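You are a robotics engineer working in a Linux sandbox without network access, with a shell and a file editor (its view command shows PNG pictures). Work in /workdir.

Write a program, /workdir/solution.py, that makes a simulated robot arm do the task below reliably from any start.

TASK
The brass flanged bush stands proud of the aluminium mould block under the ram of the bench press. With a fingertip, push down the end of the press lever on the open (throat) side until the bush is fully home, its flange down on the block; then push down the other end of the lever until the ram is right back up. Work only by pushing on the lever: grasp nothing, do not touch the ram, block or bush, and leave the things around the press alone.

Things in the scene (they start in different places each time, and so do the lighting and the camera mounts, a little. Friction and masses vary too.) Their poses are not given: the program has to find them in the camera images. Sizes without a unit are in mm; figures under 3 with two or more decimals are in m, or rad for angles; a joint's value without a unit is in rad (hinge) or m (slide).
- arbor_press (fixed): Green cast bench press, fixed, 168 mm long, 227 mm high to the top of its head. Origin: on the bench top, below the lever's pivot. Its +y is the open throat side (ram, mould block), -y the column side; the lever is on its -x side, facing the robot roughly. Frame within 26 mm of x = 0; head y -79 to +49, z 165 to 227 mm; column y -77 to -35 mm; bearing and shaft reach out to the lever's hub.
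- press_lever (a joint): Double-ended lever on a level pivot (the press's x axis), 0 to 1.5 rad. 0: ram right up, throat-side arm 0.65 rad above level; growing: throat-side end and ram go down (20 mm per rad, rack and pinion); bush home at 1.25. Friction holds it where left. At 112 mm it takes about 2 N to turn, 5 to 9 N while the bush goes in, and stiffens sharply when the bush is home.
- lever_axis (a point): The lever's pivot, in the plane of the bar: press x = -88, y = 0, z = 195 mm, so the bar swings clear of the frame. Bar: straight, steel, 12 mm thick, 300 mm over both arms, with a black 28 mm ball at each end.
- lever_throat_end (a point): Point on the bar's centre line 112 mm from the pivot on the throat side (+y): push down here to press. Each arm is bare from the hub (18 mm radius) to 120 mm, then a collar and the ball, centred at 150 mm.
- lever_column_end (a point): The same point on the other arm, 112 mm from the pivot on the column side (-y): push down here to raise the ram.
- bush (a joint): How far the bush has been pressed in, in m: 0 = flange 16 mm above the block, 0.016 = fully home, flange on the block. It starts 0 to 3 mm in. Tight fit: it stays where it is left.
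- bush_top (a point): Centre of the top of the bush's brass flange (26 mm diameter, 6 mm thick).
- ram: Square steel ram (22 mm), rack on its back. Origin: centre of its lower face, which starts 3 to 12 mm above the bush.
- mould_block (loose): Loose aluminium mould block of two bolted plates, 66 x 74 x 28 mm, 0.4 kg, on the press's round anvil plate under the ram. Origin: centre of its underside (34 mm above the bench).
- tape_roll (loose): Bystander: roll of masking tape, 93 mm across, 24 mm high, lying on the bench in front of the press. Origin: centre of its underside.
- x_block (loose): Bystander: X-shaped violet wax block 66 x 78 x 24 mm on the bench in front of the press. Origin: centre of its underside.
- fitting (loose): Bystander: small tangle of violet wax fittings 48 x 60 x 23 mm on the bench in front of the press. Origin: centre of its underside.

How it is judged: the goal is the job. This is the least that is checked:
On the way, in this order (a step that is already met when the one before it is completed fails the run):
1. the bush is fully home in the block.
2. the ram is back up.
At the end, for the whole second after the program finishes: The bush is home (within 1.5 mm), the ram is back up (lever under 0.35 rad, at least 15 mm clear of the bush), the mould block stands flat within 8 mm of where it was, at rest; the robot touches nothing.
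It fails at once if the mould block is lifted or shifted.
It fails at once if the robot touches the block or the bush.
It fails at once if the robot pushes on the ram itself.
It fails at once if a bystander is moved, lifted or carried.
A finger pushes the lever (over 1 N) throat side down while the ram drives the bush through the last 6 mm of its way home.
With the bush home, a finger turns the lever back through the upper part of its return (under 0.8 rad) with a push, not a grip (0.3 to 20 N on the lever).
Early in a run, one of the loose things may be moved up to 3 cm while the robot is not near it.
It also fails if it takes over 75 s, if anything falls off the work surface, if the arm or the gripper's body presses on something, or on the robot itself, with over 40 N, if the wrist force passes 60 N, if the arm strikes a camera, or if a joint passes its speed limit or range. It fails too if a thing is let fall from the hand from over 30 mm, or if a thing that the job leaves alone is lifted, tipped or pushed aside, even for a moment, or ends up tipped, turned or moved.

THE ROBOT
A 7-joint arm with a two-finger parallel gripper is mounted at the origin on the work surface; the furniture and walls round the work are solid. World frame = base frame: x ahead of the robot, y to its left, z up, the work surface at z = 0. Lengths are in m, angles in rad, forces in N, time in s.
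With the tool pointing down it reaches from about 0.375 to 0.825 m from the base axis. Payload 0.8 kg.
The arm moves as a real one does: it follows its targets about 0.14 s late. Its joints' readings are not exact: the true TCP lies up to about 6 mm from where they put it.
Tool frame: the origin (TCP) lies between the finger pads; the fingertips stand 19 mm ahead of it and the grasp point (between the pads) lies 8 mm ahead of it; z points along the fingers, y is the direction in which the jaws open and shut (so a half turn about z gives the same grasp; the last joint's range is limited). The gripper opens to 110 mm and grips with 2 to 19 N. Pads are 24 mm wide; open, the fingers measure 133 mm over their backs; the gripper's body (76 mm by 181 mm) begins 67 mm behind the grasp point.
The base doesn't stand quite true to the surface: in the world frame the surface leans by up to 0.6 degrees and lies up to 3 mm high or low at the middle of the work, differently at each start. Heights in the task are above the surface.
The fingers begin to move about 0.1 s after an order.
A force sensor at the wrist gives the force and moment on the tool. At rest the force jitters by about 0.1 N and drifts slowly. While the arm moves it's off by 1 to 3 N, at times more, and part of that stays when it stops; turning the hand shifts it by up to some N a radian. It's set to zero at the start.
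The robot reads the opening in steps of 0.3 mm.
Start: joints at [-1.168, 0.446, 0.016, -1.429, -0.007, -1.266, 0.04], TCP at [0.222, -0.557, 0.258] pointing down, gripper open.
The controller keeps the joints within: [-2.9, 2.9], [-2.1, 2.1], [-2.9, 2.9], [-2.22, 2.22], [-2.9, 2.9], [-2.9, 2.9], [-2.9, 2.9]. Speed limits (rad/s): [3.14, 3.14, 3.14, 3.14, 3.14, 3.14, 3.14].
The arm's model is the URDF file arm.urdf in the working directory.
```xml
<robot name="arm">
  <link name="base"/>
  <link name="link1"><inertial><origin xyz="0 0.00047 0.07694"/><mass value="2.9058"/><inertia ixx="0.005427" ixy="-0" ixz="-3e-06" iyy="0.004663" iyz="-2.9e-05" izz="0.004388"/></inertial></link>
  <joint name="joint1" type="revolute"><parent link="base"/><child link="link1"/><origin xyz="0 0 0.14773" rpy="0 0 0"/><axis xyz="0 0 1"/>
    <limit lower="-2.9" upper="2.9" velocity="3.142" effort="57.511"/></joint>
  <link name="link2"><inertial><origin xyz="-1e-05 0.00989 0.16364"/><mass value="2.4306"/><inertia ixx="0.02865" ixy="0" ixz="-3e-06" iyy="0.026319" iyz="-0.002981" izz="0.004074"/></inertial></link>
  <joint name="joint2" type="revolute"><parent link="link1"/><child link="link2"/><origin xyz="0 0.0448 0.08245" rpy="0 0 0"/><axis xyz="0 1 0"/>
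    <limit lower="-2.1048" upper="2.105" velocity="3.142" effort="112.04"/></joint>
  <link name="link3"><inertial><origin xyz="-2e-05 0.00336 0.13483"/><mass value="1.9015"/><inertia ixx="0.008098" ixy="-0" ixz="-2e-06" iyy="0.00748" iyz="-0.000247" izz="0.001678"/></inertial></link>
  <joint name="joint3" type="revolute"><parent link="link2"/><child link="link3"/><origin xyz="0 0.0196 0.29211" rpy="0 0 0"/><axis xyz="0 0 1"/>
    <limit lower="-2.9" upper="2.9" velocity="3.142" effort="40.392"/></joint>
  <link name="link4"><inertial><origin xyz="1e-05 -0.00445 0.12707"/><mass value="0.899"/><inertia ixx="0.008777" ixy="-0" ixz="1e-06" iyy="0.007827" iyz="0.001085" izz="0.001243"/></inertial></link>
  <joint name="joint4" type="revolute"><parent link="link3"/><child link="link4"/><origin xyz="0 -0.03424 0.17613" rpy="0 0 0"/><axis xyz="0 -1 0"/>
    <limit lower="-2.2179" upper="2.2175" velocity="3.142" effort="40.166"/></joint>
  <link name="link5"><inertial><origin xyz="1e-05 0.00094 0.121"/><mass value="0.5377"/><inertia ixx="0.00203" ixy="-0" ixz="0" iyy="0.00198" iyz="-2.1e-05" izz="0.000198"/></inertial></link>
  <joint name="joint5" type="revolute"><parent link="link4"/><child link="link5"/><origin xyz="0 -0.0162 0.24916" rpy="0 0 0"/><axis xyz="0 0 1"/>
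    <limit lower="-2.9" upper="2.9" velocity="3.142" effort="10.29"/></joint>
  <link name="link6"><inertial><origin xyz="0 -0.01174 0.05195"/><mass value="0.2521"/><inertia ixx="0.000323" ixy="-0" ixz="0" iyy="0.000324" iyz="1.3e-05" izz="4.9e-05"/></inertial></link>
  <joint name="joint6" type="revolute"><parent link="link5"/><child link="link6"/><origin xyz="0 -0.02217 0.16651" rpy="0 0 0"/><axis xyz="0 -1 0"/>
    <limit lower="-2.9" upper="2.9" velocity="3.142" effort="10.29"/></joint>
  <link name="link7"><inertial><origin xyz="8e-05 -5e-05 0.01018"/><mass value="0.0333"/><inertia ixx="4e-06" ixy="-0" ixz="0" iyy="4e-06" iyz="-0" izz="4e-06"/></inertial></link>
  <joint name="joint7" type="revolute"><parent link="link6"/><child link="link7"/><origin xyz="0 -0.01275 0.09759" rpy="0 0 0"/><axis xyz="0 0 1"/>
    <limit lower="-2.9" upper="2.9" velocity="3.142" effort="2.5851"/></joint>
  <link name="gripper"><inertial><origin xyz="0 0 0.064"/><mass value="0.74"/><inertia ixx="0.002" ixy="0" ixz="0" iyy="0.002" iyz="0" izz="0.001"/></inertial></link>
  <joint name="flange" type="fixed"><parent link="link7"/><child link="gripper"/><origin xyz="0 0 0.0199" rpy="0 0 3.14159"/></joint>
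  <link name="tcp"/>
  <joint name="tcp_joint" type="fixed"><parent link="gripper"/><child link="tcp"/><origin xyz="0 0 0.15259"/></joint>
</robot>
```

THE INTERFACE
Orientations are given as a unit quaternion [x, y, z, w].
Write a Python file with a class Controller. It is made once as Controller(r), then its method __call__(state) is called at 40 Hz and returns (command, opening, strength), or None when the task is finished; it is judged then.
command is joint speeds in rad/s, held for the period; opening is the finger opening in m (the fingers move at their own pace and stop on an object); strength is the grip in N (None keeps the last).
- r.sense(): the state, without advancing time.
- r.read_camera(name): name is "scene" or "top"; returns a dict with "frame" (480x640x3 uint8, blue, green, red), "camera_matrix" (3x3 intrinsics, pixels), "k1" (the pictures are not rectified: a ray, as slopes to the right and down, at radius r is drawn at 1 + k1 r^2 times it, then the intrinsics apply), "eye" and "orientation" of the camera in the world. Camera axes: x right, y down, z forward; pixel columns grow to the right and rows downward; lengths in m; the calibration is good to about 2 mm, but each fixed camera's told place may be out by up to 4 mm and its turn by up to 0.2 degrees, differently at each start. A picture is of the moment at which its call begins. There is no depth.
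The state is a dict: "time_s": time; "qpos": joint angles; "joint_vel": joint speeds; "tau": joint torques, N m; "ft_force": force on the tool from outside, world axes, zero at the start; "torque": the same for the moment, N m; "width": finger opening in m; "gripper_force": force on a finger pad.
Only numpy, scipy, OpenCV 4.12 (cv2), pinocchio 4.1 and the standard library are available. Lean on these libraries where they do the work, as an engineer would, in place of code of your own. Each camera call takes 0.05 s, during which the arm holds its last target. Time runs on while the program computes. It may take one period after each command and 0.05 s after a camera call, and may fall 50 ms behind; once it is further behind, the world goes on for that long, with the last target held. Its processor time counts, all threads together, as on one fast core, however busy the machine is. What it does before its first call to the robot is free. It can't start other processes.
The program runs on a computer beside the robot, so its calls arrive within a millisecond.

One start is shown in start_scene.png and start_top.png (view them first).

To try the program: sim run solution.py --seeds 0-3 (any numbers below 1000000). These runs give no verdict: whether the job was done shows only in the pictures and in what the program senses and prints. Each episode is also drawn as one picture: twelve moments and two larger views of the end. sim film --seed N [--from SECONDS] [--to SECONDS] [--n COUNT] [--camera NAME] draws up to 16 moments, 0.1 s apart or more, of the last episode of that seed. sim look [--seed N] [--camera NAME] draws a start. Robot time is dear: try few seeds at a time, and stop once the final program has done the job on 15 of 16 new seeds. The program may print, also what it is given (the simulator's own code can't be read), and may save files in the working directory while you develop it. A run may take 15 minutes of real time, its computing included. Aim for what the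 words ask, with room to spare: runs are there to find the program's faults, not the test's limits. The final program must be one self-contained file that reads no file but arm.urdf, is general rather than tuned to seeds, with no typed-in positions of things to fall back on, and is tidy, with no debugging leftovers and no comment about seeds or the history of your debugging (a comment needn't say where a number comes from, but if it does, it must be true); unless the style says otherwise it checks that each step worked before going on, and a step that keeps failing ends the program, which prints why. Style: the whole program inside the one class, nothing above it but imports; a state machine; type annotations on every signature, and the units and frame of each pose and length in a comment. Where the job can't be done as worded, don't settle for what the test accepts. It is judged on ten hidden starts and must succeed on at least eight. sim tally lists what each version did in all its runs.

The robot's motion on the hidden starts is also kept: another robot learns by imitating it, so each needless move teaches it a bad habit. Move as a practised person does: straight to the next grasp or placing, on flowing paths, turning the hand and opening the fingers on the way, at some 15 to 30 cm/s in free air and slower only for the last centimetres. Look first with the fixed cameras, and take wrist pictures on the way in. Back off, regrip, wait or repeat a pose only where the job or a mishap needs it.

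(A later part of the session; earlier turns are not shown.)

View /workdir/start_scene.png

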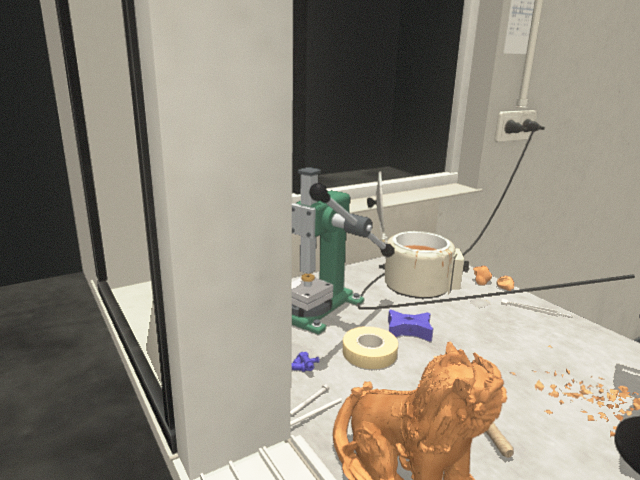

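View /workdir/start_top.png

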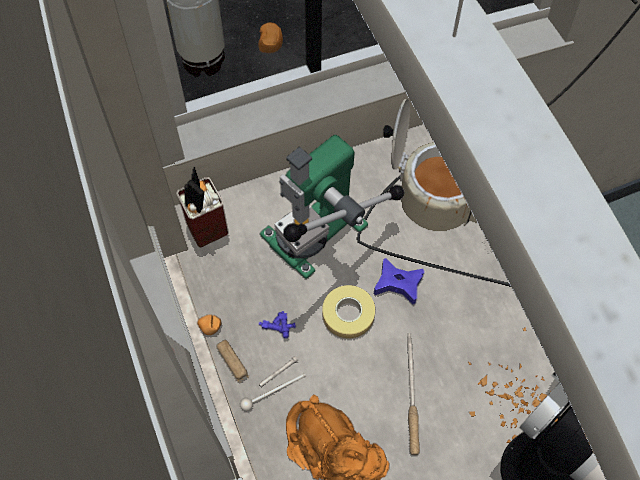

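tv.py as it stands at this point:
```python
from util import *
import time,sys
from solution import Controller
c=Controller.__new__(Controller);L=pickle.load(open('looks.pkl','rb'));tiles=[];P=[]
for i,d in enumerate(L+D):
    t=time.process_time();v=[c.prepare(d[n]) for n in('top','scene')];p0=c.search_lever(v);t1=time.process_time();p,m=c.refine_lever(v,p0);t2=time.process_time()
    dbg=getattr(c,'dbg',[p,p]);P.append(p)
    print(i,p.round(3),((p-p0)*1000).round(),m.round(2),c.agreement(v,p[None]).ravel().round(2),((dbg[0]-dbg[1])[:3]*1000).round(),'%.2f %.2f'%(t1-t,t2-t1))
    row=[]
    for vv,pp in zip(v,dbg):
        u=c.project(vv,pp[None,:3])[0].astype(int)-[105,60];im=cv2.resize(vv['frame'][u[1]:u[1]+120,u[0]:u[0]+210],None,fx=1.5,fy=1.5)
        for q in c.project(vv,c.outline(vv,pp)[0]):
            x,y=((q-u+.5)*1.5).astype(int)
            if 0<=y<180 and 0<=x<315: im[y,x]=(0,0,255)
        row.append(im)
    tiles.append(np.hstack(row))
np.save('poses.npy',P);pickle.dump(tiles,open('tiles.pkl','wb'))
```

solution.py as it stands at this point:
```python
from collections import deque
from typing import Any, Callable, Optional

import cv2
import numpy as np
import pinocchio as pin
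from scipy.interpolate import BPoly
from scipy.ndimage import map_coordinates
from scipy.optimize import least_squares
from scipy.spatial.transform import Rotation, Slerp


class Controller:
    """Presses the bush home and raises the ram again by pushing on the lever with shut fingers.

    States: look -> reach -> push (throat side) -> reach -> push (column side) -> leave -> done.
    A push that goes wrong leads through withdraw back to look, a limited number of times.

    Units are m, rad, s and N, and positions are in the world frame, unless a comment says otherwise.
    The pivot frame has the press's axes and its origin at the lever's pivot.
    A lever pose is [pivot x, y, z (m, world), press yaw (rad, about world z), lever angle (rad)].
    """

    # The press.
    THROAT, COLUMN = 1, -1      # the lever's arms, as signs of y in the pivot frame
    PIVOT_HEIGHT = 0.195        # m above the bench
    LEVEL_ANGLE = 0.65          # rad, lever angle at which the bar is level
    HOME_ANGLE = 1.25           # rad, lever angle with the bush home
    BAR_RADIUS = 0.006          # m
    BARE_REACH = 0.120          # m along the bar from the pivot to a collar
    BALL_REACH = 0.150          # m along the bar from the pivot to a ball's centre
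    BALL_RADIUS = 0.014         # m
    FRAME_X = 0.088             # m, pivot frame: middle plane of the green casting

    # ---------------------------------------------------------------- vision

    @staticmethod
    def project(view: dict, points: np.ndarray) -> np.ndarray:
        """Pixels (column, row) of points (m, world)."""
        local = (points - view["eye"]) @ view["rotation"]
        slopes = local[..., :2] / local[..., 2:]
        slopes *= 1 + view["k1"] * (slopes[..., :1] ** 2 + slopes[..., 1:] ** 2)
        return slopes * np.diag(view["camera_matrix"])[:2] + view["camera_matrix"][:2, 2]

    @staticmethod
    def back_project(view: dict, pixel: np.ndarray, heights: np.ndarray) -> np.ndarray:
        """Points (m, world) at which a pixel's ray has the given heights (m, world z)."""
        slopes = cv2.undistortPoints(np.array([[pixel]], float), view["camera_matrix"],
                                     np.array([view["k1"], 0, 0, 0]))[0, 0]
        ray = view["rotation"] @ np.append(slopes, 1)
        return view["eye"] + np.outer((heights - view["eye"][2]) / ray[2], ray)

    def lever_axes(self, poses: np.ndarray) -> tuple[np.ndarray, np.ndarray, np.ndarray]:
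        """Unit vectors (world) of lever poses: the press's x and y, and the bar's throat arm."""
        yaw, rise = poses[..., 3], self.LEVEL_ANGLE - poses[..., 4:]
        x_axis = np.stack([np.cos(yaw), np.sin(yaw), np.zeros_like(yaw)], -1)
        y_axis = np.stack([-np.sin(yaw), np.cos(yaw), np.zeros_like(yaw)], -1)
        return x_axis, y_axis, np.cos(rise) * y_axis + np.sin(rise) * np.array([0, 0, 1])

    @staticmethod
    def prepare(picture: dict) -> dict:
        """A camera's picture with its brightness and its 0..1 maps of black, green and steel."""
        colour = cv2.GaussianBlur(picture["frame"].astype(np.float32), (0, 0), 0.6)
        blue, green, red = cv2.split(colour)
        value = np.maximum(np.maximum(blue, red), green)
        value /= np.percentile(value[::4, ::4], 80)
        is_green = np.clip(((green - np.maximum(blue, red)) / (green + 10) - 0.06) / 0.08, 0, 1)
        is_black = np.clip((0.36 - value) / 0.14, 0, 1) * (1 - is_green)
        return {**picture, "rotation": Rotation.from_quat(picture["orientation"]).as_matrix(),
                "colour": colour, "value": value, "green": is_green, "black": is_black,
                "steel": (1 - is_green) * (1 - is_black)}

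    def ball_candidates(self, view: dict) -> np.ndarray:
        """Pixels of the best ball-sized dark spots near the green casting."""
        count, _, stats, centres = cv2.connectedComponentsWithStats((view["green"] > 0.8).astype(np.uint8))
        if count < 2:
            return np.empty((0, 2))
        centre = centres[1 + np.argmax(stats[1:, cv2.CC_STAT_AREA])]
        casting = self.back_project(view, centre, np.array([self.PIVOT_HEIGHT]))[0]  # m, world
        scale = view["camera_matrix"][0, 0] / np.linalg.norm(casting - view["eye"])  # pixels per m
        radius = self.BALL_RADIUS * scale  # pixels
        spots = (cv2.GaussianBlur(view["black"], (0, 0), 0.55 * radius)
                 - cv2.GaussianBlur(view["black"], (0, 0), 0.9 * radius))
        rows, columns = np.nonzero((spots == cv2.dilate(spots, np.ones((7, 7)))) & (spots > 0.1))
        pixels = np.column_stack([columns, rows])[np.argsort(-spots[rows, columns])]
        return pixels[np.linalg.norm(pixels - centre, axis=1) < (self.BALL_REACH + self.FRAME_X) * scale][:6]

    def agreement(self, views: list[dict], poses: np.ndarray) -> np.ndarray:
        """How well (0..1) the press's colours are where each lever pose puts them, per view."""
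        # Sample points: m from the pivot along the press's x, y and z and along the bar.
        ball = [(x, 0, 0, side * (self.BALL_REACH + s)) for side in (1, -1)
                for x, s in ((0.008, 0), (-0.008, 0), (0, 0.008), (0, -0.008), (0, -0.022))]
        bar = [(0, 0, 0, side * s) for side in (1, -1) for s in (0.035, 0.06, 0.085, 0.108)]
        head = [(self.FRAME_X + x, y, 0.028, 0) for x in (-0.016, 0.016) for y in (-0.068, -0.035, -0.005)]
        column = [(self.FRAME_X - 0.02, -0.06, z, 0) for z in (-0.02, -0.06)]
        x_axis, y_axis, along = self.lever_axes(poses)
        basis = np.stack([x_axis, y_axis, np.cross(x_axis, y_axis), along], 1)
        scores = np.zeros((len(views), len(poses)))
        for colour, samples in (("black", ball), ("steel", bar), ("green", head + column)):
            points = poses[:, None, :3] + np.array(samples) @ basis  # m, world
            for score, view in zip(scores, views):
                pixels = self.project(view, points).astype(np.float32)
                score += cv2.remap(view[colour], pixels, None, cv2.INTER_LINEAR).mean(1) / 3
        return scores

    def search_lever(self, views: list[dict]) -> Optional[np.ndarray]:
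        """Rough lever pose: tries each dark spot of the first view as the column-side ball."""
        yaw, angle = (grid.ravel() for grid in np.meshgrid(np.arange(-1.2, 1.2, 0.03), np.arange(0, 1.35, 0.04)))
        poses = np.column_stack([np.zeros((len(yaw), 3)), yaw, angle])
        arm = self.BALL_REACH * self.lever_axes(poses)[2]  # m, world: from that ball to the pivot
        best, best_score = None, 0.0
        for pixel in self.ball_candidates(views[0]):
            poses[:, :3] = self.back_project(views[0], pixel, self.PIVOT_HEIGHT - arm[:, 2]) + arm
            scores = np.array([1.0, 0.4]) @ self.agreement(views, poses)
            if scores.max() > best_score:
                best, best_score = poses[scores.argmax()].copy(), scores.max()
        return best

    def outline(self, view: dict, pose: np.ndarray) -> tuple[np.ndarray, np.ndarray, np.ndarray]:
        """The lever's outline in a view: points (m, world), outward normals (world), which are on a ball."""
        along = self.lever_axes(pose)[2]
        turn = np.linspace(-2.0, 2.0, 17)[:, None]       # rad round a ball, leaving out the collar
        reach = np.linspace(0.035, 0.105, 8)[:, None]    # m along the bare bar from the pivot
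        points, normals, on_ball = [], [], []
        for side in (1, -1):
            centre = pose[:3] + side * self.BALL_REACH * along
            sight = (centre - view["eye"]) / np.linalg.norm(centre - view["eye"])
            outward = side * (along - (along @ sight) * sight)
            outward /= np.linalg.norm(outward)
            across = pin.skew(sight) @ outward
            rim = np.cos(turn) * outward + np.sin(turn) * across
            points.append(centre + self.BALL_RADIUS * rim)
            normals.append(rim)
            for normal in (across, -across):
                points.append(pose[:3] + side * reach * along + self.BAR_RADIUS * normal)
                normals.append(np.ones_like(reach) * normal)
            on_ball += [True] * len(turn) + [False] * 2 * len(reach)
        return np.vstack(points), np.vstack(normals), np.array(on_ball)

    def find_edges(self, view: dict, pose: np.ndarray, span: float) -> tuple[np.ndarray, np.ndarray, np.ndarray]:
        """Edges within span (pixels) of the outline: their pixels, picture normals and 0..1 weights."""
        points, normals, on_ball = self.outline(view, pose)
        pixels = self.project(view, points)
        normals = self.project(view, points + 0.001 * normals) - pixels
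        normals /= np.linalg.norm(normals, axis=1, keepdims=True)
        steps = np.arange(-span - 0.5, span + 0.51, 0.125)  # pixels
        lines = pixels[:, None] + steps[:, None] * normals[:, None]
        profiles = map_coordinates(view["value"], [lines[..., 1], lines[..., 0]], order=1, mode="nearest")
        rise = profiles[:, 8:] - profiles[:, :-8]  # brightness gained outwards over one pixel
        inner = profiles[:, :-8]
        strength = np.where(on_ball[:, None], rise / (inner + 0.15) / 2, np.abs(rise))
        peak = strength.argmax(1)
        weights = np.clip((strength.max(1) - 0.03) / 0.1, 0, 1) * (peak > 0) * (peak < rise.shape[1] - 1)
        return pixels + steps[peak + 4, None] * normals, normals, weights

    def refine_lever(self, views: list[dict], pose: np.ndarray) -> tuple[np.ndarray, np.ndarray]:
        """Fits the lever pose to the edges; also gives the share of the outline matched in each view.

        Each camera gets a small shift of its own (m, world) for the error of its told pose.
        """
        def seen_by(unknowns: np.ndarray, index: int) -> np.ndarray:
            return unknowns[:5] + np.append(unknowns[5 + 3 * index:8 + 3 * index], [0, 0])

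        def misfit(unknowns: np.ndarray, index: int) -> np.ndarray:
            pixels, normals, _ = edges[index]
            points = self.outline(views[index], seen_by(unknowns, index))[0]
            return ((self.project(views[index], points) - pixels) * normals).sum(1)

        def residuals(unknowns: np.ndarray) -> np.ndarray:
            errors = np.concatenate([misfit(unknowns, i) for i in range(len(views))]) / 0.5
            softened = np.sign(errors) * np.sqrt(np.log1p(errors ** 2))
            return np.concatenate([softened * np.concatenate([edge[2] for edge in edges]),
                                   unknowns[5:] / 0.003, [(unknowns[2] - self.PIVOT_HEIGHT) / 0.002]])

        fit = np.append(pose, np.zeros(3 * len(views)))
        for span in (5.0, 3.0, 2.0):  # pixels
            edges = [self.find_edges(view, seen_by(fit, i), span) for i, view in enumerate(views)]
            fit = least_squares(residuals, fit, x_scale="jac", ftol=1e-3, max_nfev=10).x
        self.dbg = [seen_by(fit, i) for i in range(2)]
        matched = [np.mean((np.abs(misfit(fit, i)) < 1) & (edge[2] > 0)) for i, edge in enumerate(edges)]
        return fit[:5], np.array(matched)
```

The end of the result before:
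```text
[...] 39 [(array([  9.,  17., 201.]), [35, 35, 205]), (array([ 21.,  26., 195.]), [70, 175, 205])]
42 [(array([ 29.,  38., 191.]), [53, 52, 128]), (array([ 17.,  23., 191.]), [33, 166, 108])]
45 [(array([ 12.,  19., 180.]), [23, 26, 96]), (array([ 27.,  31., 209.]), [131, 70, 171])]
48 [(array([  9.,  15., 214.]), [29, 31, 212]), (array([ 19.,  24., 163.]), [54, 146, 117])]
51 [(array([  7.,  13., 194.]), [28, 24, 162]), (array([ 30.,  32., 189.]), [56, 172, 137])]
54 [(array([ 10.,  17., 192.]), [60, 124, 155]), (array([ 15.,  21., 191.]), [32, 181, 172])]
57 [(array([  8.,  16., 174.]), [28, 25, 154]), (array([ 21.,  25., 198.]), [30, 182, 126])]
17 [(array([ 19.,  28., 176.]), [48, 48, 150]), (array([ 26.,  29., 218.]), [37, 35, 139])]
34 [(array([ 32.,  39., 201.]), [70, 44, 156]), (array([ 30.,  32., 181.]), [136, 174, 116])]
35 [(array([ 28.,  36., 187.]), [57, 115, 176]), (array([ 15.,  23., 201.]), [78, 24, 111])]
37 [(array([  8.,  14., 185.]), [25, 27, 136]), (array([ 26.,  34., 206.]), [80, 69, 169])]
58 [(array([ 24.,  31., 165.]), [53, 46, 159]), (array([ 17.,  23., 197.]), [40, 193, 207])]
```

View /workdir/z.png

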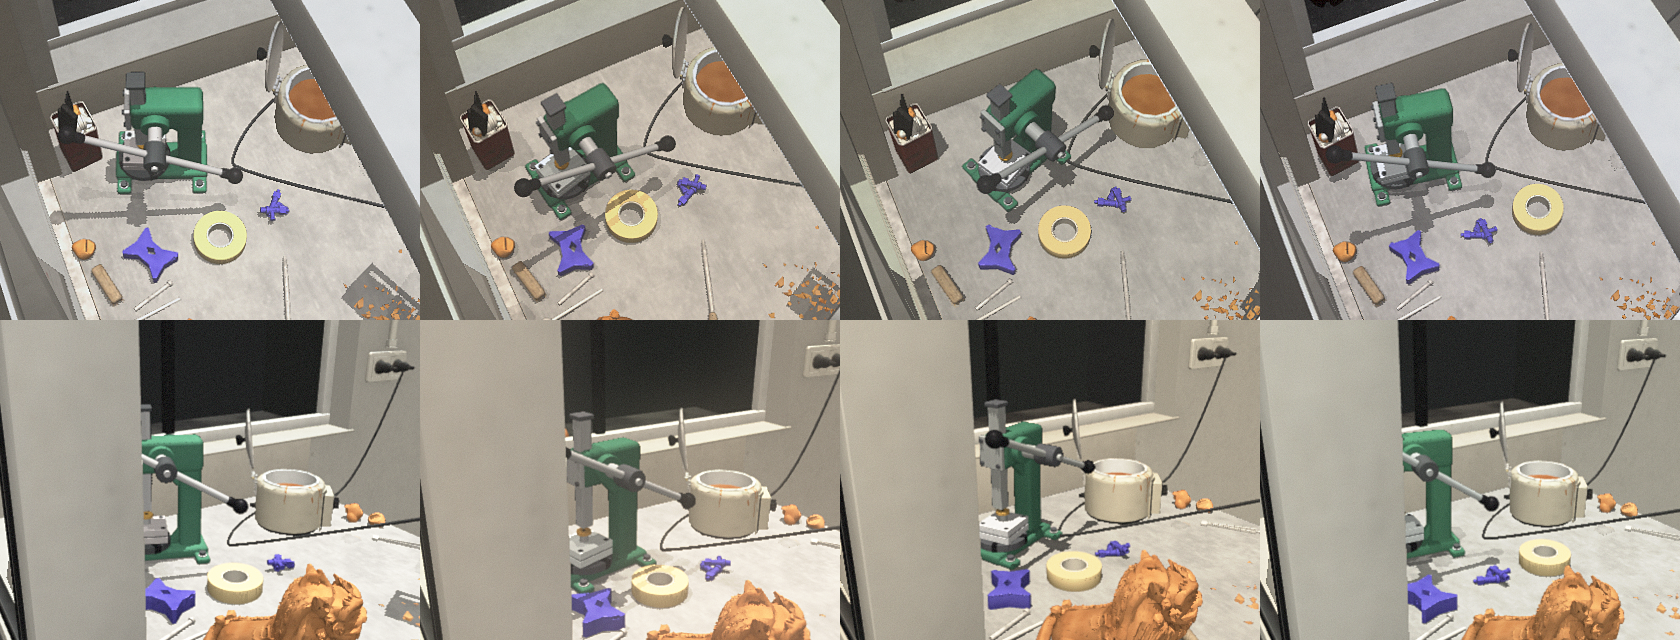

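```bash
cd /workdir; python - <<'E'
s=open('solution.py').read()
s=s.replace("""        value /= np.percentile(value[::4, ::4], 80)
""","""        darkest, bright = np.percentile(value[::3, ::3], [0.5, 80])
        value = np.maximum(value - darkest, 0) / float(bright - darkest)
        value = value.astype(np.float32)
""").replace("""        darkest, bright = np.percentile(value[::3, ::3], [0.5, 80])
        value = np.maximum(value - darkest, 0) / float(bright - darkest)
        value = value.astype(np.float32)
""","""        darkest, bright = np.percentile(value[::3, ::3], [0.5, 80]).tolist()
        value = np.maximum(value - darkest, 0) / max(bright - darkest, 1)
""")
s=s.replace("(0.36 - value) / 0.14","(0.5 - value) / 0.3").replace('"colour": colour, ','')
s=s.replace("""        spots = (cv2.GaussianBlur(view["black"], (0, 0), 0.55 * radius)
                 - cv2.GaussianBlur(view["black"], (0, 0), 0.9 * radius))
""","""        shade = np.log(view["value"] + 0.15)
        spots = cv2.GaussianBlur(shade, (0, 0), 0.9 * radius) - cv2.GaussianBlur(shade, (0, 0), 0.55 * radius)
""").replace("scale][:6]","scale][:14]")
open('solution.py','w').write(s)
E
OMP_NUM_THREADS=1 OPENBLAS_NUM_THREADS=1 python tv.py; python -c "
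import pickle,cv2,numpy as np
t=pickle.load(open('tiles.pkl','rb'));k=[15,34,35,54,23,31,40,27,4,5,53,58,60,61,62,63,17,56]
cv2.imwrite('z.png',np.vstack([np.hstack([t[i] for i in k[j:j+3]]) for j in range(0,18,3)]))"
```

View /workdir/z.png

```text
0 [ 0.487  0.227  0.195 -0.389  0.152] [  3.  -2.  -0. -29.  32.] [0.86 0.58] [1.   0.81] [ 2.  4. -2.] 0.21 0.06
1 [0.478 0.225 0.196 0.359 0.165] [ -2.   3.   1. -31.  45.] [0.82 0.38] [1.   0.61] [4. 8. 0.] 0.19 0.13
2 [ 0.464  0.227  0.192 -0.323  0.083] [  3.  -7.  -3.   7. -37.] [0.73 0.52] [1.   0.76] [ 3.  3. -3.] 0.19 0.13
3 [0.448 0.187 0.194 0.075 0.214] [-1. -6. -1. 15. 14.] [0.8  0.52] [1.   0.88] [ 3.  5. -2.] 0.19 0.12
4 [ 0.502  0.249  0.195 -0.349  0.281] [ -2.   2.  -0. -19.  41.] [0.77 0.18] [1.   0.77] [3. 1. 4.] 0.20 0.09
5 [ 0.486  0.259  0.196 -0.149 -0.016] [ -2.  -5.   1.  31. -16.] [0.79 0.17] [0.99 0.57] [ 1.  6. -4.] 0.18 0.10
6 [ 0.47   0.212  0.195 -0.091  0.194] [-1. -5.  0. -1. -6.] [0.77 0.41] [0.96 0.71] [ 4.  6. -2.] 0.19 0.12
7 [ 0.48   0.273  0.196 -0.216  0.234] [-3.  1.  1. -6. 34.] [0.79 0.45] [0.99 0.65] [5. 4. 6.] 0.21 0.13
8 [0.465 0.242 0.194 0.236 0.009] [-2.  0. -1. 26.  9.] [0.82 0.33] [0.93 0.49] [ 0.  0. -1.] 0.22 0.09
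9 [ 0.492  0.183  0.195  0.224 -0.009] [ 0. -0. -0. 14. -9.] [0.74 0.23] [0.92 0.51] [-1. -3.  2.] 0.20 0.08
10 [ 0.497  0.211  0.193 -0.261  0.107] [ -0.  -9.  -2.   9. -13.] [0.83 0.53] [1.   0.77] [ 5.  8. -6.] 0.20 0.14
11 [ 0.464  0.254  0.194 -0.393  0.298] [ 4.  4. -1. -3. 18.] [0.85 0.23] [0.97 0.54] [-3. -4. -0.] 0.20 0.09
12 [ 0.491  0.237  0.196 -0.061  0.044] [ -1.  -8.   1.  29. -36.] [0.7  0.48] [0.99 0.75] [ 2.  7. -4.] 0.20 0.15
13 [ 0.491  0.266  0.197 -0.191  0.279] [ -5.   1.   2. -11.  39.] [0.88 0.36] [0.99 0.8 ] [5. 7. 3.] 0.19 0.10
14 [0.491 0.18  0.198 0.279 0.126] [ -4.   0.   3. -21.   6.] [0.73 0.58] [0.98 0.76] [4. 8. 4.] 0.19 0.10
15 [ 0.49   0.279  0.194 -0.386  0.174] [ -2.   0.  -1. -26.  54.] [0.65 0.15] [0.96 0.77] [6. 5. 4.] 0.19 0.11
16 [ 0.474  0.221  0.194 -0.111 -0.003] [ 0. -3. -1.  9. -3.] [0.71 0.36] [0.98 0.81] [ 2.  2. -3.] 0.18 0.12
17 [0.474 0.161 0.195 0.291 0.195] [  3.  -1.  -0. -39.  35.] [0.76 0.76] [0.98 0.83] [-3. 12.  3.] 0.19 0.10
18 [ 0.469  0.263  0.194 -0.314  0.124] [-2. -5. -1. 16.  4.] [0.77 0.44] [1.   0.79] [ 4.  8. -5.] 0.21 0.11
19 [ 0.473  0.285  0.192 -0.339  0.084] [  7.  -2.  -3. -39.  44.] [0.8  0.47] [1.   0.78] [ 1.  4. -7.] 0.19 0.10
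20 [0.456 0.209 0.195 0.028 0.192] [  1.  -2.  -0. -32.  32.] [0.76 0.42] [1.   0.72] [ 3.  5. -3.] 0.20 0.12
21 [ 0.488  0.253  0.192 -0.316  0.27 ] [ -1.  -5.  -3.  14. -10.] [0.76 0.29] [0.97 0.68] [6. 5. 0.] 0.21 0.12
22 [0.463 0.181 0.194 0.143 0.006] [ 2. -1. -1. -7.  6.] [0.88 0.38] [0.92 0.63] [-1.  1. -2.] 0.21 0.09
23 [ 0.489  0.254  0.193 -0.293  0.186] [  8.  -3.  -2. -53.  26.] [0.74 0.44] [1.   0.77] [ 2.  4. -4.] 0.19 0.12
24 [0.459 0.209 0.197 0.013 0.209] [ -2.  -2.   2. -17.   9.] [0.77 0.55] [1.   0.68] [3. 5. 4.] 0.20 0.10
25 [ 0.454  0.179  0.193 -0.1    0.023] [  4.  -4.  -2. -10.  23.] [0.92 0.61] [1.   0.93] [ 3.  2. -9.] 0.21 0.08
26 [0.469 0.176 0.195 0.183 0.145] [ -1.  -2.  -0. -27.  25.] [0.62 0.39] [0.93 0.62] [7. 7. 1.] 0.20 0.13
27 [ 0.478  0.216  0.197 -0.113  0.047] [ -2.  -2.   2.  37. -33.] [0.67 0.42] [0.97 0.57] [-2.  0. -0.] 0.20 0.09
28 [ 0.5    0.285  0.195 -0.375  0.151] [  3.  -0.  -0. -15.  31.] [0.68 0.21] [1.  0.6] [ 1.  3. -2.] 0.21 0.11
29 [ 0.448  0.232  0.194 -0.179  0.004] [-1. -6. -1.  1.  4.] [0.74 0.55] [1.   0.77] [ 4.  7. -2.] 0.21 0.11
30 [0.452 0.202 0.195 0.087 0.081] [ -0.   2.   0. -33.  41.] [0.61 0.32] [0.95 0.52] [5. 6. 1.] 0.20 0.15
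31 [ 0.495  0.21   0.194  0.164 -0.019] [  1.  -4.  -1.  14. -19.] [0.67 0.52] [0.97 0.58] [5. 3. 0.] 0.19 0.09
32 [ 0.502  0.208  0.193 -0.271  0.267] [ 3. -5. -2. -1. 27.] [0.74 0.53] [1.   0.82] [ 1.  4. -9.] 0.19 0.11
33 [ 0.467  0.241  0.194 -0.19   0.066] [ -1.  -2.  -1. -10.  26.] [0.82 0.26] [1.   0.65] [6. 7. 2.] 0.20 0.15
34 [0.443 0.242 0.196 0.13  0.155] [-4. -1.  1. 10. -5.] [0.8  0.53] [0.98 0.69] [3. 4. 1.] 0.20 0.10
35 [0.466 0.182 0.195 0.357 0.24 ] [-1. -2. -0. -3. -0.] [0.83 0.42] [0.94 0.55] [7. 4. 1.] 0.21 0.14
36 [ 0.457  0.215  0.193 -0.082  0.07 ] [  3.  -0.  -2. -22.  30.] [0.82 0.48] [0.98 0.89] [ 1.  3. -3.] 0.20 0.10
37 [0.481 0.216 0.194 0.177 0.036] [ 1. -3. -1. -3. -4.] [0.82 0.44] [0.97 0.48] [4. 4. 4.] 0.19 0.12
38 [0.475 0.188 0.195 0.094 0.148] [  1.   1.   0. -26.  28.] [0.83 0.21] [0.97 0.44] [1. 1. 0.] 0.20 0.11
39 [ 0.474  0.234  0.192 -0.155  0.288] [  5.  -2.  -3. -35.  48.] [0.85 0.52] [1.   0.77] [ 4.  4. -3.] 0.20 0.11
40 [ 0.49   0.266  0.197 -0.351  0.18 ] [ -7.  -2.   2.  39. -20.] [0.79 0.39] [0.99 0.79] [2. 7. 1.] 0.19 0.14
41 [0.498 0.217 0.196 0.264 0.088] [-1. -3.  1. -6.  8.] [0.8  0.35] [0.94 0.61] [1. 8. 4.] 0.20 0.12
42 [0.485 0.198 0.196 0.154 0.039] [-2. -3.  1.  4. -1.] [0.88 0.39] [0.95 0.58] [5. 9. 1.] 0.19 0.12
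43 [0.481 0.149 0.196 0.289 0.107] [  1.  -2.   1. -11.  27.] [0.79 0.64] [0.95 0.77] [-0.  9. -5.] 0.19 0.11
44 [0.453 0.163 0.196 0.377 0.194] [ -1.  -3.   1. -13.  -6.] [0.79 0.47] [0.95 0.6 ] [ 6.  5. -1.] 0.18 0.11
45 [0.479 0.198 0.194 0.247 0.117] [-3. -3. -1. 37. -3.] [0.86 0.24] [0.91 0.44] [2. 4. 2.] 0.19 0.09
46 [0.499 0.165 0.193 0.089 0.146] [ 2. -7. -2. -1. 26.] [0.79 0.52] [0.98 0.78] [ 3.  9. -9.] 0.18 0.10
47 [ 0.48   0.269  0.195 -0.23   0.143] [-5. -1. -0. 10. 23.] [0.48 0.38] [0.92 0.8 ] [5. 6. 2.] 0.20 0.14
48 [0.464 0.208 0.194 0.17  0.208] [  1.  -3.  -1. -10.  48.] [0.73 0.5 ] [1.   0.72] [ 3.  7. -7.] 0.20 0.15
49 [0.467 0.218 0.194 0.1   0.135] [ 0.  1. -1. 10. 15.] [0.86 0.26] [0.96 0.75] [-1. -2. -1.] 0.20 0.10
50 [0.49  0.212 0.192 0.383 0.115] [ 3. -4. -3. -7. -5.] [0.74 0.55] [0.96 0.55] [7. 5. 1.] 0.21 0.11
51 [ 0.496  0.217  0.195 -0.215  0.115] [-6. -5. -0. 25. -5.] [0.86 0.39] [0.96 0.69] [6. 8. 2.] 0.19 0.11
52 [ 0.484  0.253  0.193 -0.381  0.054] [  1.  -5.  -2. -21.  14.] [0.74 0.35] [1.   0.76] [ 4.  8. -4.] 0.21 0.13
53 [ 0.495  0.276  0.195 -0.117  0.163] [ 0. -0.  0.  3.  3.] [0.73 0.18] [0.99 0.68] [-0.  1. -1.] 0.21 0.08
54 [ 0.476  0.273  0.195 -0.166  0.024] [ -2.  -3.  -0.  14. -16.] [0.76 0.14] [0.91 0.65] [1. 1. 0.] 0.19 0.12
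55 [ 0.492  0.269  0.195 -0.214 -0.004] [-0. -3. -0. -4. -4.] [0.74 0.14] [0.99 0.62] [3. 3. 1.] 0.21 0.11
56 [0.482 0.152 0.193 0.199 0.151] [  5.  -3.  -2. -41.  31.] [0.83 0.71] [0.97 0.69] [-1. 15.  5.] 0.19 0.11
57 [ 0.483  0.224  0.194 -0.131  0.087] [ -0.  -1.  -1. -11.  47.] [0.8  0.41] [1.   0.66] [ 3.  7. -4.] 0.21 0.12
58 [ 0.463  0.274  0.195 -0.213  0.143] [ -2.  -2.  -0.  27. -17.] [0.79 0.23] [0.97 0.59] [-0. -3.  2.] 0.20 0.09
59 [ 0.476  0.253  0.193 -0.094  0.02 ] [  5.  -2.  -2. -34.  20.] [0.86 0.5 ] [1.   0.71] [ 2.  4. -4.] 0.19 0.10
60 [0.476 0.233 0.194 0.358 0.152] [ 1.  3. -1. -2. 32.] [0.82 0.5 ] [0.93 0.7 ] [-1.  0. -3.] 0.19 0.09
61 [ 0.465  0.229  0.193 -0.323  0.071] [ 1.  0. -2.  7. -9.] [0.86 0.48] [0.98 0.65] [ 1. -2.  3.] 0.19 0.08
62 [0.451 0.187 0.193 0.075 0.217] [ 4. -4. -2. 15. 17.] [0.86 0.61] [0.99 0.93] [-6. -0. -1.] 0.19 0.06
63 [ 0.487  0.227  0.195 -0.388  0.152] [  3.  -2.  -0. -28.  32.] [0.86 0.58] [1.   0.81] [ 2.  4. -2.] 0.19 0.08
```

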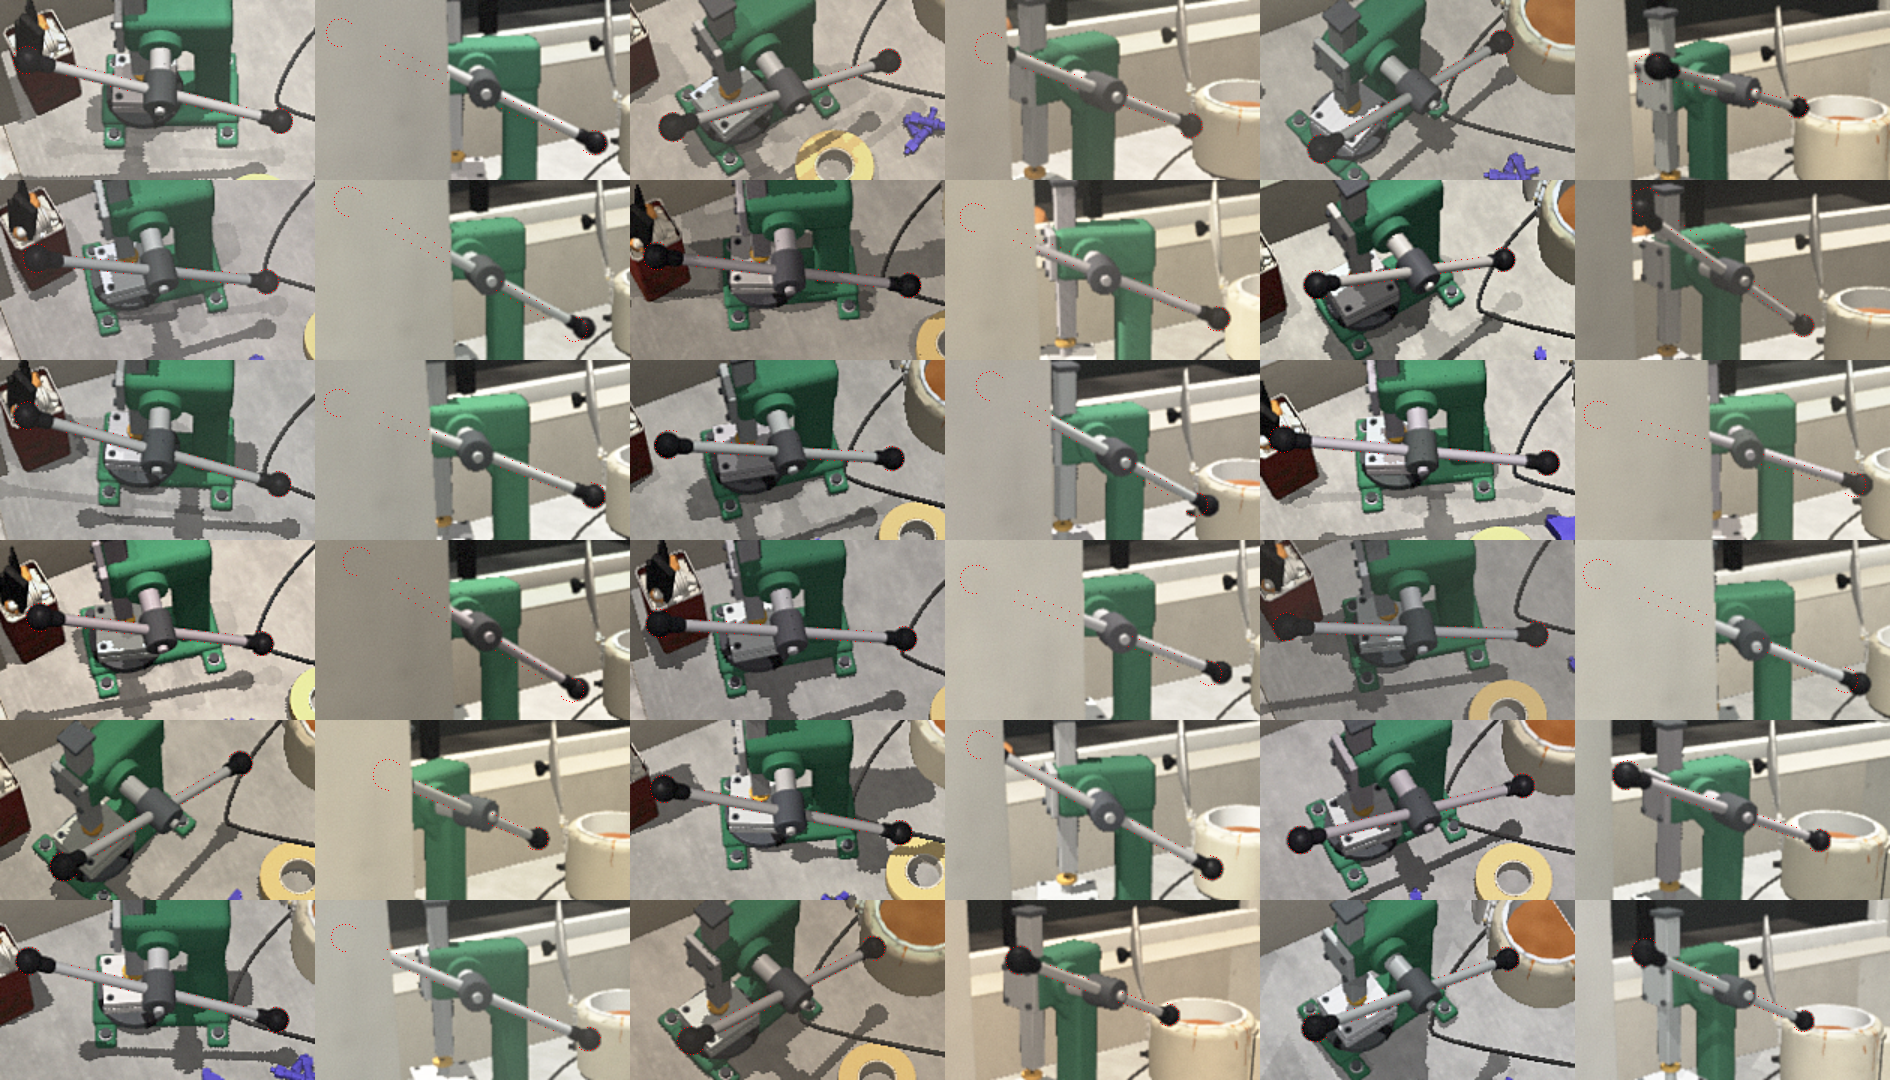

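```bash
cd /workdir; python - <<'E'
s=open('solution.py').read()
a=s.index("        peak = strength.argmax(1)");b=s.index("    def refine_lever")
s=s[:a]+'''        offsets = steps[4:-4]
        agreed = self.agreed_offsets(pixels, normals, offsets, np.tanh(np.maximum(strength, 0) / 0.2))
        strength = np.where(np.abs(offsets - agreed[:, None]) < 1, strength, 0)
        weights = np.clip((strength.max(1) - 0.04) / 0.1, 0, 1)
        return pixels + offsets[strength.argmax(1), None] * normals, normals, weights

    @staticmethod
    def agreed_offsets(pixels: np.ndarray, normals: np.ndarray, offsets: np.ndarray,
                       votes: np.ndarray) -> np.ndarray:
        """Normal offsets (pixels) of the outline for the shift of its two ends that wins most votes."""
        centred = pixels - pixels.mean(0)
        along, across = np.linalg.svd(centred, full_matrices=False)[2]
        share = 0.5 + (centred @ along) / np.ptp(centred @ along)
        shifts = np.linspace(offsets[0], offsets[-1], 21)  # pixels
        first, second, slide = (grid[..., None] for grid in np.ix_(shifts, shifts, shifts))
        tried = (share * first + (1 - share) * second) * (normals @ across) + slide * (normals @ along)
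        index = np.rint((tried - offsets[0]) / (offsets[1] - offsets[0])).astype(int)
        won = votes[np.arange(len(pixels)), index.clip(0, len(offsets) - 1)]
        per_arm = won.reshape(*won.shape[:3], 2, -1).sum(-1)
        best = np.unravel_index(per_arm.max(2).sum(-1).argmax(), per_arm.shape[:2])
        slides = np.repeat(per_arm[best].argmax(0), len(pixels) // 2)
        return tried[best][slides, np.arange(len(pixels))]

'''+s[b:]
s=s.replace("(5.0, 3.0, 2.0)","(8.0, 5.0, 2.0)").replace("""for i in range(len(views))]) / 0.5
            softened = np.sign(errors) * np.sqrt(np.log1p(errors ** 2))""","""for i in range(len(views))])
            softened = 2 * errors / (1 + (4 * errors / span) ** 2) ** 0.25""")
open('solution.py','w').write(s)
E
cp poses.npy poses0.npy; OMP_NUM_THREADS=1 OPENBLAS_NUM_THREADS=1 python tv.py; python -c "
import pickle,cv2,numpy as np
t=pickle.load(open('tiles.pkl','rb'));k=[15,47,35,54,23,31,40,27,4,5,53,58,11,28,55,38,9,45]
cv2.imwrite('z.png',np.vstack([np.hstack([t[i] for i in k[j:j+3]]) for j in range(0,18,3)]))"
```

View /workdir/z.png

```text
0 [ 0.488  0.227  0.194 -0.389  0.153] [  3.  -2.  -1. -29.  33.] [0.97 0.65] [1.   0.81] [ 2.  5. -2.] 0.20 0.17
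1 [0.475 0.226 0.198 0.364 0.155] [ -5.   5.   3. -26.  35.] [0.82 0.55] [0.97 0.62] [4. 8. 3.] 0.21 0.18
2 [ 0.466  0.225  0.191 -0.321  0.083] [  5.  -9.  -4.   9. -37.] [0.85 0.62] [0.99 0.78] [ 2.  4. -7.] 0.20 0.15
3 [0.453 0.182 0.192 0.073 0.217] [  4. -10.  -3.  13.  17.] [0.88 0.85] [0.9  0.88] [-5. 13. -0.] 0.21 0.18
4 [ 0.498  0.246  0.197 -0.335  0.258] [-6. -1.  2. -5. 18.] [0.83 0.41] [1.   0.79] [6. 9. 5.] 0.21 0.16
5 [ 0.485  0.256  0.196 -0.15  -0.015] [ -3.  -8.   1.  30. -15.] [0.97 0.41] [0.98 0.67] [ 2. 11. -6.] 0.22 0.16
6 [ 0.469  0.211  0.195 -0.091  0.193] [-2. -6.  0. -1. -7.] [0.82 0.59] [0.95 0.69] [ 5.  8. -0.] 0.20 0.15
7 [ 0.48   0.273  0.195 -0.216  0.234] [-3.  1.  0. -6. 34.] [0.95 0.58] [0.99 0.65] [5. 5. 6.] 0.21 0.15
8 [0.466 0.237 0.191 0.225 0.026] [-1. -6. -4. 15. 26.] [0.88 0.62] [0.99 0.56] [ 6.  8. -6.] 0.21 0.19
9 [ 0.486  0.179  0.198  0.228 -0.017] [ -6.  -4.   3.  18. -17.] [0.89 0.56] [0.88 0.58] [6. 8. 0.] 0.22 0.18
10 [ 0.498  0.211  0.193 -0.263  0.108] [  0.  -9.  -2.   7. -12.] [0.94 0.67] [1.   0.77] [ 4.  9. -7.] 0.20 0.16
11 [ 0.459  0.254  0.197 -0.372  0.261] [ -2.   4.   2.  18. -19.] [0.97 0.23] [0.98 0.47] [-3. -4.  7.] 0.21 0.17
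12 [ 0.492  0.236  0.195 -0.061  0.046] [ -0.  -9.   0.  29. -34.] [0.97 0.62] [0.99 0.76] [ 2.  8. -5.] 0.20 0.14
13 [ 0.491  0.266  0.197 -0.188  0.272] [-6.  1.  2. -8. 32.] [0.88 0.42] [0.99 0.8 ] [4. 7. 4.] 0.21 0.16
14 [0.495 0.176 0.196 0.284 0.126] [ -0.  -4.   1. -16.   6.] [0.85 0.83] [0.98 0.77] [-2. 15.  7.] 0.20 0.15
15 [ 0.486  0.279  0.198 -0.372  0.146] [ -6.  -0.   3. -12.  26.] [0.88 0.42] [0.96 0.69] [5. 7. 6.] 0.23 0.19
16 [ 0.479  0.219  0.19  -0.123  0.017] [ 5. -5. -5. -3. 17.] [0.8  0.67] [0.99 0.83] [ 2.  3. -8.] 0.22 0.16
17 [0.474 0.161 0.195 0.292 0.195] [  3.  -1.  -0. -38.  35.] [0.86 0.83] [0.97 0.83] [-2. 12.  2.] 0.21 0.18
18 [ 0.47   0.263  0.193 -0.319  0.123] [-1. -5. -2. 11.  3.] [0.94 0.48] [0.99 0.79] [ 4.  9. -6.] 0.21 0.18
19 [ 0.475  0.285  0.192 -0.343  0.087] [  8.  -2.  -3. -43.  47.] [1.   0.53] [0.99 0.77] [ 1.  4. -8.] 0.20 0.16
20 [0.456 0.21  0.195 0.03  0.191] [  1.  -2.  -0. -30.  31.] [0.95 0.68] [1.   0.72] [ 3.  5. -2.] 0.21 0.20
21 [ 0.49   0.252  0.191 -0.324  0.286] [ 1. -6. -4.  6.  6.] [0.86 0.47] [0.98 0.67] [ 6.  6. -2.] 0.21 0.20
22 [0.456 0.182 0.195 0.137 0.009] [ -5.   0.   0. -13.   9.] [0.94 0.65] [0.96 0.7 ] [13. -1. -6.] 0.20 0.21
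23 [ 0.493  0.253  0.19  -0.308  0.211] [ 12.  -4.  -5. -68.  51.] [0.88 0.61] [0.96 0.8 ] [ 2.  4. -8.] 0.20 0.16
24 [0.459 0.208 0.197 0.013 0.21 ] [ -2.  -2.   2. -17.  10.] [0.89 0.67] [1.   0.68] [3. 5. 4.] 0.19 0.14
25 [ 0.455  0.178  0.192 -0.101  0.026] [  4.  -4.  -3. -11.  26.] [1.   0.71] [1.   0.93] [  3.   2. -10.] 0.20 0.14
26 [0.473 0.173 0.194 0.187 0.146] [  3.  -6.  -1. -23.  26.] [0.71 0.83] [0.89 0.61] [-5. 23. 12.] 0.21 0.18
27 [ 0.48   0.209  0.193 -0.125  0.07 ] [ -1.  -8.  -2.  25. -10.] [0.88 0.62] [1.  0.7] [ 5.  9. -6.] 0.21 0.17
28 [ 0.497  0.28   0.194 -0.377  0.156] [ -1.  -5.  -1. -17.  36.] [0.91 0.47] [0.95 0.62] [ 9. 11.  3.] 0.21 0.14
29 [ 0.448  0.232  0.194 -0.179  0.004] [-1. -6. -1.  1.  4.] [0.95 0.62] [1.   0.77] [ 4.  7. -2.] 0.20 0.14
30 [0.457 0.201 0.192 0.071 0.1  ] [  5.   1.  -3. -49.  60.] [0.98 0.59] [0.99 0.55] [ 4.  5. -3.] 0.21 0.18
31 [ 0.495  0.21   0.194  0.164 -0.017] [  1.  -4.  -1.  14. -17.] [0.85 0.61] [0.97 0.59] [5. 3. 0.] 0.20 0.14
32 [ 0.503  0.208  0.193 -0.275  0.268] [ 3. -6. -2. -5. 28.] [0.92 0.7 ] [0.99 0.82] [ 1.  5. -9.] 0.20 0.15
33 [ 0.465  0.241  0.196 -0.184  0.056] [-3. -1.  1. -4. 16.] [0.97 0.58] [1.   0.65] [6. 8. 5.] 0.19 0.15
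34 [0.443 0.242 0.196 0.129 0.156] [-4. -1.  1.  9. -4.] [0.98 0.65] [0.98 0.69] [3. 4. 1.] 0.20 0.12
35 [0.47  0.176 0.194 0.366 0.227] [  3.  -8.  -1.   6. -13.] [0.85 0.74] [0.94 0.61] [-5. 19.  8.] 0.19 0.18
36 [ 0.456  0.216  0.194 -0.083  0.069] [  2.   1.  -1. -23.  29.] [0.98 0.71] [0.98 0.89] [ 2.  1. -4.] 0.18 0.15
37 [0.483 0.214 0.192 0.174 0.041] [ 3. -4. -3. -6.  1.] [0.98 0.61] [0.99 0.49] [3. 5. 2.] 0.21 0.16
38 [0.466 0.186 0.197 0.103 0.133] [ -7.  -1.   2. -17.  13.] [0.89 0.62] [0.85 0.51] [10.  9. 10.] 0.20 0.16
39 [ 0.474  0.234  0.192 -0.156  0.289] [  5.  -2.  -3. -36.  49.] [0.95 0.64] [1.   0.77] [ 4.  5. -4.] 0.20 0.16
40 [ 0.488  0.266  0.198 -0.344  0.17 ] [ -8.  -2.   3.  46. -30.] [0.88 0.52] [0.98 0.8 ] [2. 7. 3.] 0.21 0.17
41 [0.51  0.21  0.189 0.254 0.105] [ 11.  -9.  -6. -16.  25.] [0.86 0.67] [0.74 0.72] [-8. 16.  2.] 0.21 0.15
42 [0.486 0.198 0.195 0.152 0.042] [-2. -3.  0.  2.  2.] [0.98 0.47] [0.98 0.57] [ 5.  8. -0.] 0.19 0.18
43 [0.481 0.149 0.196 0.288 0.108] [  1.  -2.   1. -12.  28.] [0.95 0.77] [0.95 0.77] [-0.  9. -4.] 0.21 0.17
44 [0.452 0.164 0.197 0.378 0.192] [ -1.  -2.   2. -12.  -8.] [0.92 0.62] [0.95 0.6 ] [ 6.  5. -1.] 0.21 0.17
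45 [0.471 0.202 0.194 0.248 0.113] [-10.   1.  -1.  38.  -7.] [0.97 0.39] [0.84 0.53] [12. -2.  8.] 0.20 0.18
46 [0.505 0.159 0.191 0.089 0.146] [  8. -12.  -4.  -1.  26.] [0.86 0.73] [0.72 0.81] [-7. 19. -5.] 0.20 0.14
47 [ 0.489  0.269  0.195 -0.321  0.16 ] [  5.  -1.   0. -81.  40.] [0.89 0.56] [1.   0.77] [5. 6. 6.] 0.20 0.16
48 [0.465 0.207 0.193 0.167 0.212] [  3.  -3.  -2. -13.  52.] [0.92 0.61] [0.98 0.71] [  2.   8. -10.] 0.20 0.14
49 [0.47  0.214 0.191 0.086 0.157] [ 3. -4. -4. -4. 37.] [0.95 0.7 ] [0.99 0.79] [  3.   3. -10.] 0.19 0.14
50 [0.494 0.209 0.191 0.388 0.119] [ 7. -7. -4. -2. -1.] [0.91 0.74] [0.97 0.56] [ 3. 10.  1.] 0.20 0.16
51 [ 0.497  0.217  0.195 -0.217  0.117] [-6. -5. -0. 23. -3.] [0.95 0.58] [0.95 0.69] [6. 8. 1.] 0.20 0.15
52 [ 0.486  0.253  0.193 -0.386  0.06 ] [  2.  -5.  -2. -26.  20.] [0.88 0.48] [1.   0.76] [ 4.  8. -5.] 0.20 0.18
53 [ 0.495  0.27   0.194 -0.122  0.174] [-0. -6. -1. -2. 14.] [0.94 0.48] [1.   0.72] [ 5. 10. -5.] 0.20 0.16
54 [ 0.476  0.271  0.194 -0.178  0.04 ] [-2. -6. -1.  2. -0.] [0.83 0.44] [0.92 0.66] [ 4.  8. -2.] 0.21 0.16
55 [ 0.493  0.265  0.192 -0.224  0.011] [  1.  -7.  -3. -14.  11.] [0.94 0.47] [1.   0.59] [ 7.  9. -2.] 0.21 0.15
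56 [0.482 0.152 0.193 0.196 0.151] [  5.  -3.  -2. -44.  31.] [0.86 0.77] [0.97 0.69] [-1. 15.  5.] 0.21 0.16
57 [ 0.478  0.226  0.198 -0.118  0.067] [-5.  1.  3.  2. 27.] [0.88 0.62] [1.   0.75] [4. 7. 1.] 0.21 0.15
58 [ 0.461  0.268  0.192 -0.224  0.155] [-4. -8. -3. 16. -5.] [0.91 0.45] [0.99 0.65] [9. 7. 2.] 0.21 0.17
59 [ 0.478  0.253  0.192 -0.096  0.022] [  6.  -3.  -3. -36.  22.] [1.   0.62] [1.   0.71] [ 2.  4. -5.] 0.20 0.16
60 [0.477 0.233 0.194 0.357 0.155] [ 2.  2. -1. -3. 35.] [0.95 0.61] [0.94 0.7 ] [-2.  1. -4.] 0.21 0.15
61 [ 0.465  0.229  0.193 -0.323  0.071] [ 1.  0. -2.  7. -9.] [0.94 0.67] [0.98 0.65] [ 1. -1.  3.] 0.20 0.15
62 [0.452 0.186 0.192 0.074 0.218] [ 6. -4. -3. 14. 18.] [0.95 0.85] [0.99 0.93] [-7.  1. -2.] 0.20 0.16
63 [ 0.488  0.227  0.194 -0.388  0.153] [  3.  -2.  -1. -28.  33.] [0.98 0.68] [1.   0.81] [ 2.  5. -2.] 0.20 0.16
```

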